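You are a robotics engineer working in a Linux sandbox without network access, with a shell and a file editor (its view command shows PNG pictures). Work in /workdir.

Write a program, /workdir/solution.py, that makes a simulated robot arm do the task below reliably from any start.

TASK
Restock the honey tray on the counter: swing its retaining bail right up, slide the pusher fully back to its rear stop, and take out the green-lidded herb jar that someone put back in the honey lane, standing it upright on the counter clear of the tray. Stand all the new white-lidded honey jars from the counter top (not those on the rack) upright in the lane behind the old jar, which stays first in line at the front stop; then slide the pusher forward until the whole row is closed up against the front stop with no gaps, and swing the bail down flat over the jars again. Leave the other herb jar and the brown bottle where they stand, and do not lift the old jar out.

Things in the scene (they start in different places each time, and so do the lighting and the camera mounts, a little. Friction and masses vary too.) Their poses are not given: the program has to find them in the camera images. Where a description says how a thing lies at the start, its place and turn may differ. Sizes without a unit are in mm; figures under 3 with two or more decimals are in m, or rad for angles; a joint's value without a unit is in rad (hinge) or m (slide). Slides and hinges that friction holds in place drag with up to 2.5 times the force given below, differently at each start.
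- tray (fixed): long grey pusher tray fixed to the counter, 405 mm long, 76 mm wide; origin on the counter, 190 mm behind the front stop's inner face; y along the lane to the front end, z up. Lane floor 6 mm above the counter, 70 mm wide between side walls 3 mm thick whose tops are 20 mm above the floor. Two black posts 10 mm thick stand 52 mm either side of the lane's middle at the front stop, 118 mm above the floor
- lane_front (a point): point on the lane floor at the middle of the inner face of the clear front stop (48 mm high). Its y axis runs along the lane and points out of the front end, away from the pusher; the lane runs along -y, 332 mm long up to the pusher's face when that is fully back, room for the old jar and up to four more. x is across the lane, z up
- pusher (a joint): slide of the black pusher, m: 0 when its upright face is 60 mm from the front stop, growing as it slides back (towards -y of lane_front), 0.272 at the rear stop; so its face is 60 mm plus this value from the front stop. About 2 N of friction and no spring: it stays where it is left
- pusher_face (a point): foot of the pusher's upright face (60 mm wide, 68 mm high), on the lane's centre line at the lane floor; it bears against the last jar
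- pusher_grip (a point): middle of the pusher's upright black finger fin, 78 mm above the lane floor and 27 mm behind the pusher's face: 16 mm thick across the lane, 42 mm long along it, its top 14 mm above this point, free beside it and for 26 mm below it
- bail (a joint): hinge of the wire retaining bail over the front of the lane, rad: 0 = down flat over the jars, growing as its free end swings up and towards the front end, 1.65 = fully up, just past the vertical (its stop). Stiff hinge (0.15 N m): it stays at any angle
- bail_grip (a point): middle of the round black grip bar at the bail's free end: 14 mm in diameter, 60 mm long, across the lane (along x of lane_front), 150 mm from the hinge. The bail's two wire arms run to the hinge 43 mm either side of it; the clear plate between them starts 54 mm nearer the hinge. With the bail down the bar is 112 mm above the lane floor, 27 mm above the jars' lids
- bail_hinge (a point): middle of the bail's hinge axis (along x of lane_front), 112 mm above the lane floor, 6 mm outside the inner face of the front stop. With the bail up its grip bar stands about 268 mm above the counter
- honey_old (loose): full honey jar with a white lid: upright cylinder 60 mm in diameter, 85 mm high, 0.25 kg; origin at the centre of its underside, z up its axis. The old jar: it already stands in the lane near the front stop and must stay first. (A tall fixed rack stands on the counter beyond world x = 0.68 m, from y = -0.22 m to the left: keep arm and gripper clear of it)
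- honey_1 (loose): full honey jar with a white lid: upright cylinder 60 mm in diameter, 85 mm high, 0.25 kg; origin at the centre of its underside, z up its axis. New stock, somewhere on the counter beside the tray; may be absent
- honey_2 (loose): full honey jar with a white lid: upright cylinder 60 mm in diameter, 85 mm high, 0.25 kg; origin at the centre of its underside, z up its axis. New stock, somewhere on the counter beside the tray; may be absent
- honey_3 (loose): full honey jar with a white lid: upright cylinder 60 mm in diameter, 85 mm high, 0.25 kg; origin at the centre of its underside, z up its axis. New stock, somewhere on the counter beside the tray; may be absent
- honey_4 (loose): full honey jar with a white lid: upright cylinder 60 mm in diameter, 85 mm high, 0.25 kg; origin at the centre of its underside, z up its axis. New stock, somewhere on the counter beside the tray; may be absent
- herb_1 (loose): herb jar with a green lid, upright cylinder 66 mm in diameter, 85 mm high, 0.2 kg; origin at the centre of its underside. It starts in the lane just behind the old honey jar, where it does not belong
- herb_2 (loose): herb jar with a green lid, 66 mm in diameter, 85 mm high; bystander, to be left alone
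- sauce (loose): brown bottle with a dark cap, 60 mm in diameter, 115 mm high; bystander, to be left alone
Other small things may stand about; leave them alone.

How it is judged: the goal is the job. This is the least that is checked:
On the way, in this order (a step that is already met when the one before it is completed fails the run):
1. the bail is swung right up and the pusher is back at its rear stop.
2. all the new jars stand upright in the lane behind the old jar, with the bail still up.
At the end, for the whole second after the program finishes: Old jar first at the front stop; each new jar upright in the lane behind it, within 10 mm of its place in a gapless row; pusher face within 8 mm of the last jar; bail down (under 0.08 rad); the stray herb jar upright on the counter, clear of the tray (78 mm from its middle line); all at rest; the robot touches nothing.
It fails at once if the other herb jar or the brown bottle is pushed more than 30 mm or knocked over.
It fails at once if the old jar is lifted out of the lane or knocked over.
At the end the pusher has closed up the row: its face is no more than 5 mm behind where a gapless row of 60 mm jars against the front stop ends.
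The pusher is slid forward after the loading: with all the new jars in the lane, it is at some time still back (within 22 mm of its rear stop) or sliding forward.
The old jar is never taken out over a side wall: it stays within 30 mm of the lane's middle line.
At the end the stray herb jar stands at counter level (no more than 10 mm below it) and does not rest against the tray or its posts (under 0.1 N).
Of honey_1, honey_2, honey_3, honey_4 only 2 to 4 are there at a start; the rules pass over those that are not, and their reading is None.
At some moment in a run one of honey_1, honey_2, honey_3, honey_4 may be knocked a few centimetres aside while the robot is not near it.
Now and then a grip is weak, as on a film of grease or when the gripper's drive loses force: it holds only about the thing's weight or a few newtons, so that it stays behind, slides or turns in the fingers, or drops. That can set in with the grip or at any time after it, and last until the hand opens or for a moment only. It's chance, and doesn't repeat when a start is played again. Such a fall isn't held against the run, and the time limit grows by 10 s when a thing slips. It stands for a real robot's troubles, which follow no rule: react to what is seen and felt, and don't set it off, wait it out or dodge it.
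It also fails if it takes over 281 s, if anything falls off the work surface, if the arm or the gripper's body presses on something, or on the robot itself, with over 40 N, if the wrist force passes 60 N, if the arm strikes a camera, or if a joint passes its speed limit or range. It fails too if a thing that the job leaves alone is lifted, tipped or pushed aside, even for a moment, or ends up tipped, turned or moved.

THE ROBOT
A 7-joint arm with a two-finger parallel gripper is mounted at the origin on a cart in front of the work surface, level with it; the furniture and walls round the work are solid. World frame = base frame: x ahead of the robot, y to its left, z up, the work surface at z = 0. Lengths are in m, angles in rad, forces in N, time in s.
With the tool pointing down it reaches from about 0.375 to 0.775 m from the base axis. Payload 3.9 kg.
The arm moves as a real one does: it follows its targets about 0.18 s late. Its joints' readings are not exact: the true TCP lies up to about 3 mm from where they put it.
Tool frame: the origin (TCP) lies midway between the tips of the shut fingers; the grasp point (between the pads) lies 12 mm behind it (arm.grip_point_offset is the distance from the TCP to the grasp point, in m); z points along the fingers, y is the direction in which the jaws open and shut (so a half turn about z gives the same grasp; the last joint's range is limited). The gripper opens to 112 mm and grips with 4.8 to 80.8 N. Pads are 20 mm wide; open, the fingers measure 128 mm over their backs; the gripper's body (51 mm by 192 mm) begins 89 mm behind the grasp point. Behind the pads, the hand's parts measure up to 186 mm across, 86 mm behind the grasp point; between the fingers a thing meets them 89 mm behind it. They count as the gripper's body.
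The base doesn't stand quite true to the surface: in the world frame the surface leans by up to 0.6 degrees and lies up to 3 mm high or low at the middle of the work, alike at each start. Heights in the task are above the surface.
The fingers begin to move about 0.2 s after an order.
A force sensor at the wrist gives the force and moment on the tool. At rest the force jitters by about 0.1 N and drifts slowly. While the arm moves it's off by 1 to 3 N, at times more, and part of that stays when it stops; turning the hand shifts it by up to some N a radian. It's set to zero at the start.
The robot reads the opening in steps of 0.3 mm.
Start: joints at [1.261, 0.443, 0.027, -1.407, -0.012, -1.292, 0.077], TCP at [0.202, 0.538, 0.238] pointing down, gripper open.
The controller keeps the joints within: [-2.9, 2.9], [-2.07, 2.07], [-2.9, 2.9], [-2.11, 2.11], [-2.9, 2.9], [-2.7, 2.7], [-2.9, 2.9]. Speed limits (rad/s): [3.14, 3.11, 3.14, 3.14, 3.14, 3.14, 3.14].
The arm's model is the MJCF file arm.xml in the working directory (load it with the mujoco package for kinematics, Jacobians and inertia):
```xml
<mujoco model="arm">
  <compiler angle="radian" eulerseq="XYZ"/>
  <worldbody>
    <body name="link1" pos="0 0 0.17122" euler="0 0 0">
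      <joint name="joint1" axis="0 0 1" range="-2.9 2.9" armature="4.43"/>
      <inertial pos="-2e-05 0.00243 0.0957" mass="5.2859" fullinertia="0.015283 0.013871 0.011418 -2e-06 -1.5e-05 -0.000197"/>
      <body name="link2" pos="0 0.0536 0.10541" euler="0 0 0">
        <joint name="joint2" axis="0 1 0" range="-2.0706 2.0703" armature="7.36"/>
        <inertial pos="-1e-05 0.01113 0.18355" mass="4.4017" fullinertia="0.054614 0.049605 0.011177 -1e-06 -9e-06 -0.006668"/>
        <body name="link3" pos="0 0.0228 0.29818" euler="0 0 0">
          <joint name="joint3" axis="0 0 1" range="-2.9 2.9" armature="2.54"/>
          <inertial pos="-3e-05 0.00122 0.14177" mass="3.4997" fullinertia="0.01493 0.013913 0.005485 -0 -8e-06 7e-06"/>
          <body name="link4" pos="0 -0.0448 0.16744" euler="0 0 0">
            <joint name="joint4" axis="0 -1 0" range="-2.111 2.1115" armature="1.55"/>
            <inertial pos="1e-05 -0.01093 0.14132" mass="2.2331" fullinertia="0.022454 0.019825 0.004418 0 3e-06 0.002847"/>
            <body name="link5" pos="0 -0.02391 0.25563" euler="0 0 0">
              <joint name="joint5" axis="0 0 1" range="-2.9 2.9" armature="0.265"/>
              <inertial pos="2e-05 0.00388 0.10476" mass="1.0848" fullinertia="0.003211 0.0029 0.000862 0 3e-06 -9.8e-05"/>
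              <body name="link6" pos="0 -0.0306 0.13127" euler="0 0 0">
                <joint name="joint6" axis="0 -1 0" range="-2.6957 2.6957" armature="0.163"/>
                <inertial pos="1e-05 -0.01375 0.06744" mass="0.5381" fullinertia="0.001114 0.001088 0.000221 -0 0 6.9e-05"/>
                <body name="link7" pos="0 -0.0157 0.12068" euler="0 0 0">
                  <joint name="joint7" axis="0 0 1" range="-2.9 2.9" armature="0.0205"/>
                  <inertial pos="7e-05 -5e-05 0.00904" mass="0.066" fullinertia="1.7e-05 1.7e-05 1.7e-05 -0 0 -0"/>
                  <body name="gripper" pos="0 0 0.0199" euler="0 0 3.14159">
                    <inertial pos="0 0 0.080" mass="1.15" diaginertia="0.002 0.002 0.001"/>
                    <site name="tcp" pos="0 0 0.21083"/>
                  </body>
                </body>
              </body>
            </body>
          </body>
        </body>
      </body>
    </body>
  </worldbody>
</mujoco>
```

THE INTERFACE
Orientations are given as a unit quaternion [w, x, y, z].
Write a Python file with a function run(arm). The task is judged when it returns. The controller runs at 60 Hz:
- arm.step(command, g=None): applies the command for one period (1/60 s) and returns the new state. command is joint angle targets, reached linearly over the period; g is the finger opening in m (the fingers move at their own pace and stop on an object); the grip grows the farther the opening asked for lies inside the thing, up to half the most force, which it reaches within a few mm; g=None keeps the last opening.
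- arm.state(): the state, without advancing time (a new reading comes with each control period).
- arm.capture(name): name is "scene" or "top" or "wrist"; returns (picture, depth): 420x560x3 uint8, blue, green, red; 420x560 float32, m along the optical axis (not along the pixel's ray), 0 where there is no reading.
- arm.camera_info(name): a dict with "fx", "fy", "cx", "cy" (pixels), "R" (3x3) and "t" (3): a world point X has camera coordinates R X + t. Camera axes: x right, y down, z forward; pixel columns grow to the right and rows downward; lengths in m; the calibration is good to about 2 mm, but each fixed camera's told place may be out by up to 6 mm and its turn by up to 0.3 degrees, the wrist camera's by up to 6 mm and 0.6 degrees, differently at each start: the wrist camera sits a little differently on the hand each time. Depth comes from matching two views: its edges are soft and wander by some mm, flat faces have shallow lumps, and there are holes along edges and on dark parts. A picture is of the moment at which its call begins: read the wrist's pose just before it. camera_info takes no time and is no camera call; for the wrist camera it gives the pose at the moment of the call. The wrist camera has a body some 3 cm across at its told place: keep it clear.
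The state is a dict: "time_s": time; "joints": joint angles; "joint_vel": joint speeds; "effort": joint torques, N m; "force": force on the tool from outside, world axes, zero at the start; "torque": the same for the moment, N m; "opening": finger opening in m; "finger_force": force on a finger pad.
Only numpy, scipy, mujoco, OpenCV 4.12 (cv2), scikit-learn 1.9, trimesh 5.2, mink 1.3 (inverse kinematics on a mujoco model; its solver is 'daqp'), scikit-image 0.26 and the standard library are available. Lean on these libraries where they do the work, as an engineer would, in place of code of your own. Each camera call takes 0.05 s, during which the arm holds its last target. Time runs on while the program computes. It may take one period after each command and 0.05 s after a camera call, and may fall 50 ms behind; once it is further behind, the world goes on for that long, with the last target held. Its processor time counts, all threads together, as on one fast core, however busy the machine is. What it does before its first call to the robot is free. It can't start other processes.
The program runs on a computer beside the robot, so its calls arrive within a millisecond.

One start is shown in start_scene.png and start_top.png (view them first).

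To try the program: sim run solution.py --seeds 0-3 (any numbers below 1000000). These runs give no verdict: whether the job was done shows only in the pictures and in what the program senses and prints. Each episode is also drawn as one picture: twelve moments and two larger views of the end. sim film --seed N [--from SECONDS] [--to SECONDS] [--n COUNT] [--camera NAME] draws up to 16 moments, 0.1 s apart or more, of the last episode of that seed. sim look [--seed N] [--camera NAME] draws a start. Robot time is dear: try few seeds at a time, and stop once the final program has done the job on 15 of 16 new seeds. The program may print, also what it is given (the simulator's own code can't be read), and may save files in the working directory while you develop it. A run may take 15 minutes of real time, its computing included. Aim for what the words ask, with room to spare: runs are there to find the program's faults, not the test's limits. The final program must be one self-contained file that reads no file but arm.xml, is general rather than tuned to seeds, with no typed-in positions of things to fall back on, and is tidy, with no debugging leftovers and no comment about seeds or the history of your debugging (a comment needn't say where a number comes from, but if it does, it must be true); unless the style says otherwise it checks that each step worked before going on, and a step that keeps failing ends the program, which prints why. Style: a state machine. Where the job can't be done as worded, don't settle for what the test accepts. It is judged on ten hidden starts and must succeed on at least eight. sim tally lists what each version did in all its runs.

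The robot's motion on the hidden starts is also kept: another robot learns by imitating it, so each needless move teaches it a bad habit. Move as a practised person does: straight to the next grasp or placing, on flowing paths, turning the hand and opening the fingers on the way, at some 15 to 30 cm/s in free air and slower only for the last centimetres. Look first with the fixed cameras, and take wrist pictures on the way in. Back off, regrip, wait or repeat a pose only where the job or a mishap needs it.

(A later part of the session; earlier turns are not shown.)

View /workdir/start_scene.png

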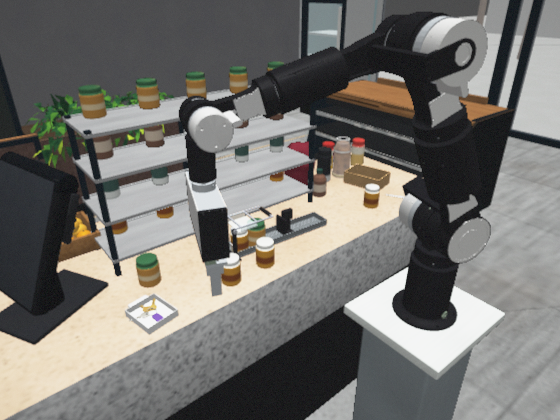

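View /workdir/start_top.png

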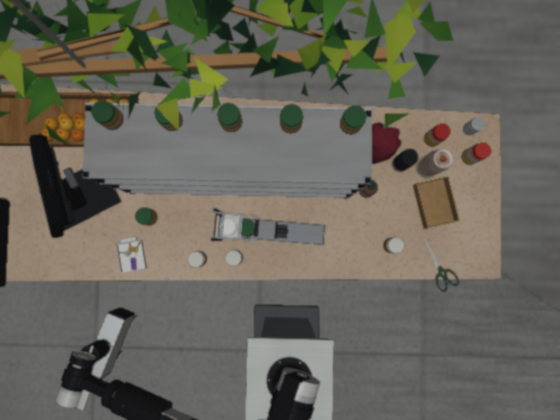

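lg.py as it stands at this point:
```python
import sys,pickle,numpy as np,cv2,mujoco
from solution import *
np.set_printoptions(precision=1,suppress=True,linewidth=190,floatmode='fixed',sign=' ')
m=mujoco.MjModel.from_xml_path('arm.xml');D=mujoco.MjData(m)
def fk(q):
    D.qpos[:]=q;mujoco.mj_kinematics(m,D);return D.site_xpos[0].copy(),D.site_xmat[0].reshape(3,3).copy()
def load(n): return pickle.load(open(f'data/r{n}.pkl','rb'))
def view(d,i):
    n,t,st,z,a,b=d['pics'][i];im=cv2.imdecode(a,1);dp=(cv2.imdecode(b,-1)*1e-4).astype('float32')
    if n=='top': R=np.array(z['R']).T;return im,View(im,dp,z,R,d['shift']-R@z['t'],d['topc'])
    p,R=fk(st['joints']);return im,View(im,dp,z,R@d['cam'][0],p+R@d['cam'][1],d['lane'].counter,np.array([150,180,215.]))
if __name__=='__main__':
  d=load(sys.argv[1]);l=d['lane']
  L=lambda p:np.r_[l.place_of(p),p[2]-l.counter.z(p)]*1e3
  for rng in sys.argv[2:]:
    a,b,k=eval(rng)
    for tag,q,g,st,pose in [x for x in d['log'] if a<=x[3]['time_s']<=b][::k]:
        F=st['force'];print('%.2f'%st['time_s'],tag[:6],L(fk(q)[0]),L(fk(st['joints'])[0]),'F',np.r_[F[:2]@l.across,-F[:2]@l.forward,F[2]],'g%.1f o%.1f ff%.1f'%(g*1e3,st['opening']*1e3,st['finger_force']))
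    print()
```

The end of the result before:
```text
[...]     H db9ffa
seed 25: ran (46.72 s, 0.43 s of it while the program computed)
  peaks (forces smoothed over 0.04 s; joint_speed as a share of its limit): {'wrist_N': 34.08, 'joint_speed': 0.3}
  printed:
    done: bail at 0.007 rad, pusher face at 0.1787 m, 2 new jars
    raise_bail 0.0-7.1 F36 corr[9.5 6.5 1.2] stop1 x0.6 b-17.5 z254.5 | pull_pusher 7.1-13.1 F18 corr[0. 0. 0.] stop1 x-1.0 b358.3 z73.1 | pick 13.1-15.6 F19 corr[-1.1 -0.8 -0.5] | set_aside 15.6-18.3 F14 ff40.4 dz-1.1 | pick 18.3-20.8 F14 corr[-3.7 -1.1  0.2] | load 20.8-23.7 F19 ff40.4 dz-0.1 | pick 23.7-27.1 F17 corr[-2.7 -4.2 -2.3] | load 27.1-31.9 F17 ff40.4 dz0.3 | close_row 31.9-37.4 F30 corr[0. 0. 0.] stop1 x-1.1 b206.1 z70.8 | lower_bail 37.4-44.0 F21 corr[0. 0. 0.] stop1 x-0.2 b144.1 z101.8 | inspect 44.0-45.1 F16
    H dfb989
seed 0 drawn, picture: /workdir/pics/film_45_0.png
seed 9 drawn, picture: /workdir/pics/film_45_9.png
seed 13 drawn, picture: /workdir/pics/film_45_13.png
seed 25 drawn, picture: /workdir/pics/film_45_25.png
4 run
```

View /workdir/pics/film_45_13.png

```bash
cd /workdir; python3 lg.py 25 3.3,7.2,6; python3 - <<'E'
from lg import *
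for n in (25,13,0):
  d=load(n);L=d['log'];P=np.array([fk(x[3]['joints'])[0] for x in L]);t=np.array([x[3]['time_s'] for x in L]);v=np.linalg.norm(np.diff(P,axis=0),axis=1)/np.diff(t)
  F=np.array([np.linalg.norm(x[3]['force']) for x in L])
  im=np.full((300,1700,3),255,'uint8')
  for y in(.1,.2,.3):cv2.line(im,(0,int(290-y*800)),(1700,int(290-y*800)),(200,200,200))
  cv2.polylines(im,[np.c_[t[1:]*28,290-v*800].astype('int32')],False,(255,0,0));cv2.polylines(im,[np.c_[t*28,290-F*8].astype('int32')],False,(0,0,255))
  for i in range(1,len(L)):
    if L[i][0]!=L[i-1][0]:cv2.putText(im,L[i][0][:6],(int(t[i]*28),12),0,.4,(0,0,0))
  out=im if n==25 else np.vstack([out,im])
cv2.imwrite('a.png',out)
E
```

View /workdir/a.png

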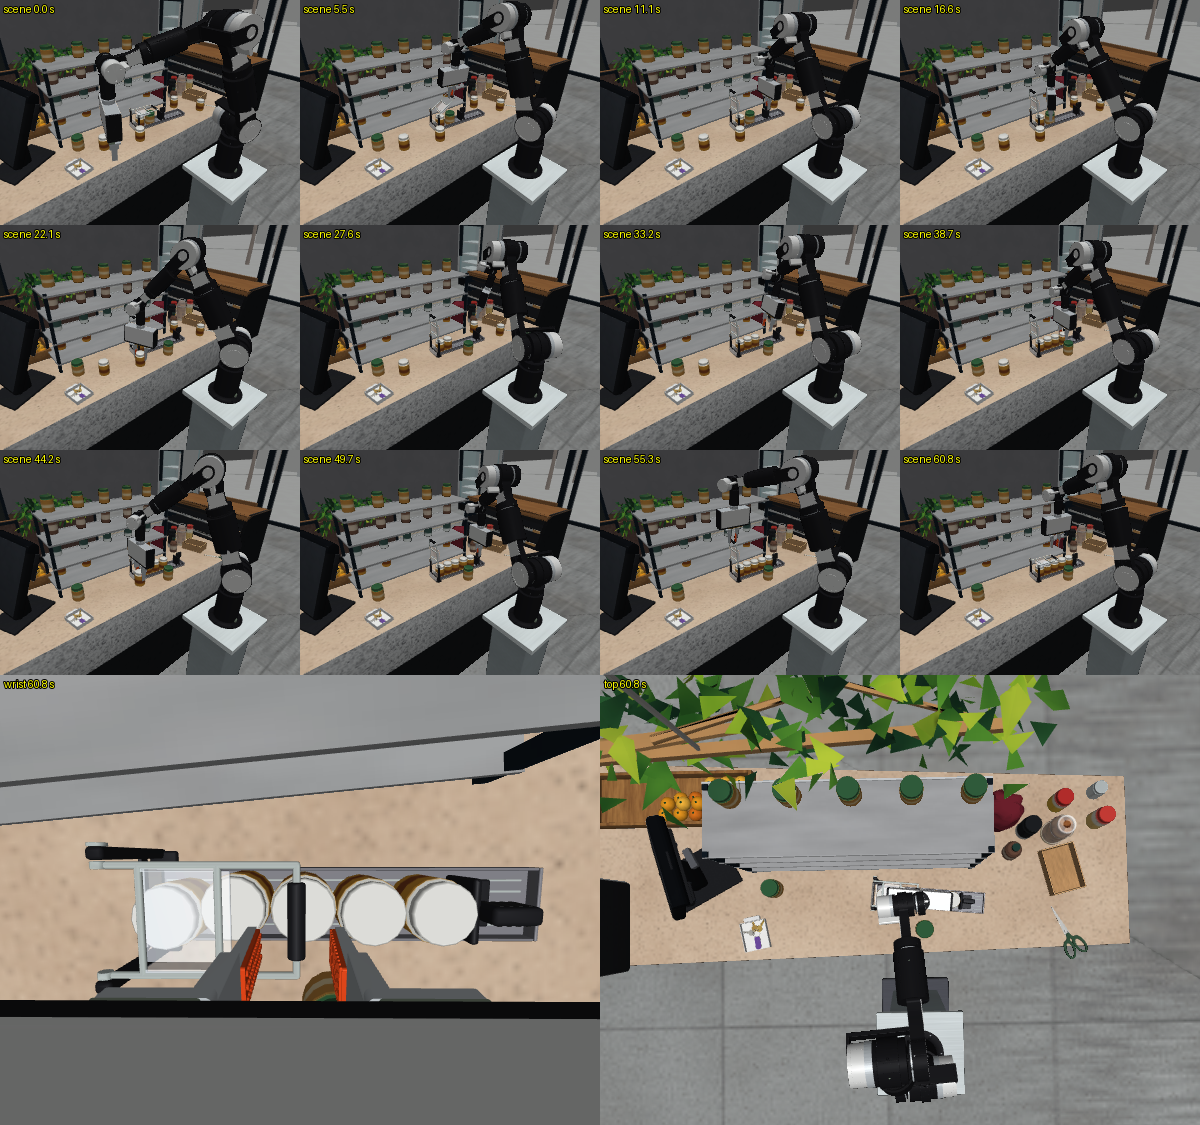

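```text
3.31 raise_ [ -7.9 149.5 170.1] [-17.3 132.8 189.5] F [-0.5  0.9  0.9] g38.0 o37.8 ff0.0
3.41 raise_ [ -4.6 147.5 148.2] [-11.2 142.2 180.0] F [-0.7 -0.2  0.2] g38.0 o37.8 ff0.0
3.51 raise_ [ -1.4 145.1 131.4] [ -3.9 146.0 164.7] F [ 0.9  0.8 -0.2] g38.0 o37.8 ff0.0
3.61 raise_ [ -0.0 144.0 120.0] [ -1.3 146.4 146.4] F [ 0.9 -0.1 -0.1] g38.0 o37.8 ff0.0
3.71 raise_ [ -0.0 144.0 112.3] [   0.4  146.6  131.6] F [-0.2 -1.0 -0.3] g38.0 o37.8 ff0.0
3.81 raise_ [ -0.0 144.0 107.1] [   0.9  146.4  120.7] F [ 0.0  0.0 -0.8] g38.0 o37.8 ff0.0
3.91 raise_ [   0.0  144.0  104.4] [   0.6  145.5  112.8] F [-0.3 -0.1 -0.3] g38.0 o37.8 ff0.0
4.01 raise_ [   0.0  144.0  104.0] [   0.4  144.8  107.8] F [ 0.2 -0.4 -0.6] g13.5 o37.8 ff0.0
4.11 raise_ [   0.0  144.0  104.0] [   0.2  144.4  105.5] F [ 0.0 -0.3  0.0] g13.5 o37.8 ff0.0
4.21 raise_ [   0.0  144.0  104.0] [   0.3  144.2  104.7] F [-0.2 -0.1  0.3] g13.5 o37.5 ff0.0
4.31 raise_ [   0.0  144.0  104.0] [   0.3  144.0  104.5] F [-0.3 -0.1  0.4] g13.5 o28.6 ff0.0
4.41 raise_ [   0.0  144.0  104.0] [   0.2  144.0  104.3] F [-0.2 -0.1  0.3] g13.5 o16.9 ff0.0
4.51 raise_ [   0.0  144.0  104.0] [   0.2  144.1  104.2] F [-0.4  4.3  0.9] g13.5 o14.1 ff2.2
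4.61 raise_ [ -0.0 144.0 104.3] [   0.2  144.2  104.2] F [-0.1  1.3  1.6] g13.5 o13.8 ff10.8
4.71 raise_ [ -0.0 144.0 107.0] [   0.2  144.2  104.2] F [ 0.0  1.2  1.6] g13.5 o13.8 ff10.9
4.81 raise_ [ -0.0 143.7 113.6] [   0.1  144.2  104.2] F [ 0.5  1.5  1.3] g13.5 o13.8 ff10.9
4.91 raise_ [   0.0  142.6  124.2] [ -0.0 144.1 105.6] F [ 7.6  2.6 -3.4] g13.5 o13.8 ff10.9
5.01 raise_ [   0.1  140.0  138.6] [   0.0  143.8  112.8] F [ 6.6  7.4 -2.9] g13.5 o13.8 ff11.2
5.11 raise_ [   0.2  135.3  154.7] [   0.1  142.7  124.4] F [ 6.2  9.2 -1.8] g13.5 o13.8 ff11.2
5.21 raise_ [   0.3  128.8  170.4] [   0.2  140.0  139.1] F [  5.3  10.8   0.0] g13.5 o13.8 ff11.4
5.31 raise_ [   0.3  120.6  185.2] [   0.4  135.6  154.8] F [  4.8  13.6   2.2] g13.5 o13.8 ff11.6
5.41 raise_ [   0.4  110.7  199.0] [   0.5  129.4  170.3] F [  4.8  14.6   4.1] g13.5 o13.8 ff11.8
5.51 raise_ [   0.5   99.4  211.7] [   0.6  121.7  185.1] F [  3.0  17.9   7.1] g13.5 o13.8 ff12.1
5.61 raise_ [   0.5   86.8  223.0] [   0.7  112.6  199.0] F [  2.3  19.4  11.0] g13.5 o13.8 ff12.4
5.71 raise_ [   0.5   73.1  232.8] [   0.8  102.1  211.8] F [  1.7  21.5  16.7] g13.5 o13.8 ff12.8
5.81 raise_ [   0.6   58.3  241.1] [   0.8   90.3  223.4] F [-0.4 24.4 22.6] g13.5 o13.8 ff13.3
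5.91 raise_ [   0.5   42.7  247.8] [   0.9   76.8  233.4] F [-1.0 18.8 23.3] g13.5 o13.8 ff12.3
6.01 raise_ [   0.5   26.6  252.5] [   0.9   61.3  241.0] F [-0.4 13.6 22.1] g13.5 o13.8 ff11.8
6.11 raise_ [   0.5   12.1  255.1] [   1.0   45.2  246.8] F [-1.6  9.7 21.6] g13.5 o13.8 ff11.5
6.21 raise_ [   0.5    1.2  256.2] [   1.0   28.8  250.7] F [-1.1  6.0 21.3] g13.5 o13.8 ff11.3
6.31 raise_ [  0.5  -6.3 256.6] [   0.9   14.8  252.8] F [-0.3  3.8 17.4] g13.5 o13.8 ff11.1
6.41 raise_ [  0.5 -11.3 256.6] [   0.9    4.1  253.6] F [ 2.4  2.2  7.9] g13.5 o13.8 ff11.1
6.51 raise_ [  0.5 -14.7 256.4] [  0.8  -3.2 253.9] F [ 4.5  2.5  2.1] g13.5 o13.8 ff11.1
6.61 raise_ [  0.6 -16.9 256.2] [  0.7  -8.7 254.3] F [ 5.5  2.2 -4.4] g13.5 o13.8 ff11.1
6.71 raise_ [  0.7 -18.4 256.0] [  0.7 -12.1 254.4] F [ 7.9  2.0 -8.0] g13.5 o13.8 ff11.1
6.81 raise_ [  0.8 -19.6 255.8] [  0.6 -14.3 254.5] F [ 10.3   1.8 -12.4] g13.5 o13.8 ff11.1
6.91 raise_ [  0.9 -20.7 255.5] [  0.5 -15.7 254.5] F [ 12.2   2.3 -14.7] g13.5 o13.8 ff11.1
7.01 raise_ [  1.1 -21.7 255.2] [  0.5 -16.8 254.5] F [ 11.4   2.3 -12.2] g13.5 o13.8 ff11.1
7.11 pull_p [  0.6 -17.4 254.5] [  0.6 -17.9 254.4] F [ 8.9  1.9 -8.1] g38.0 o13.8 ff11.1
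```

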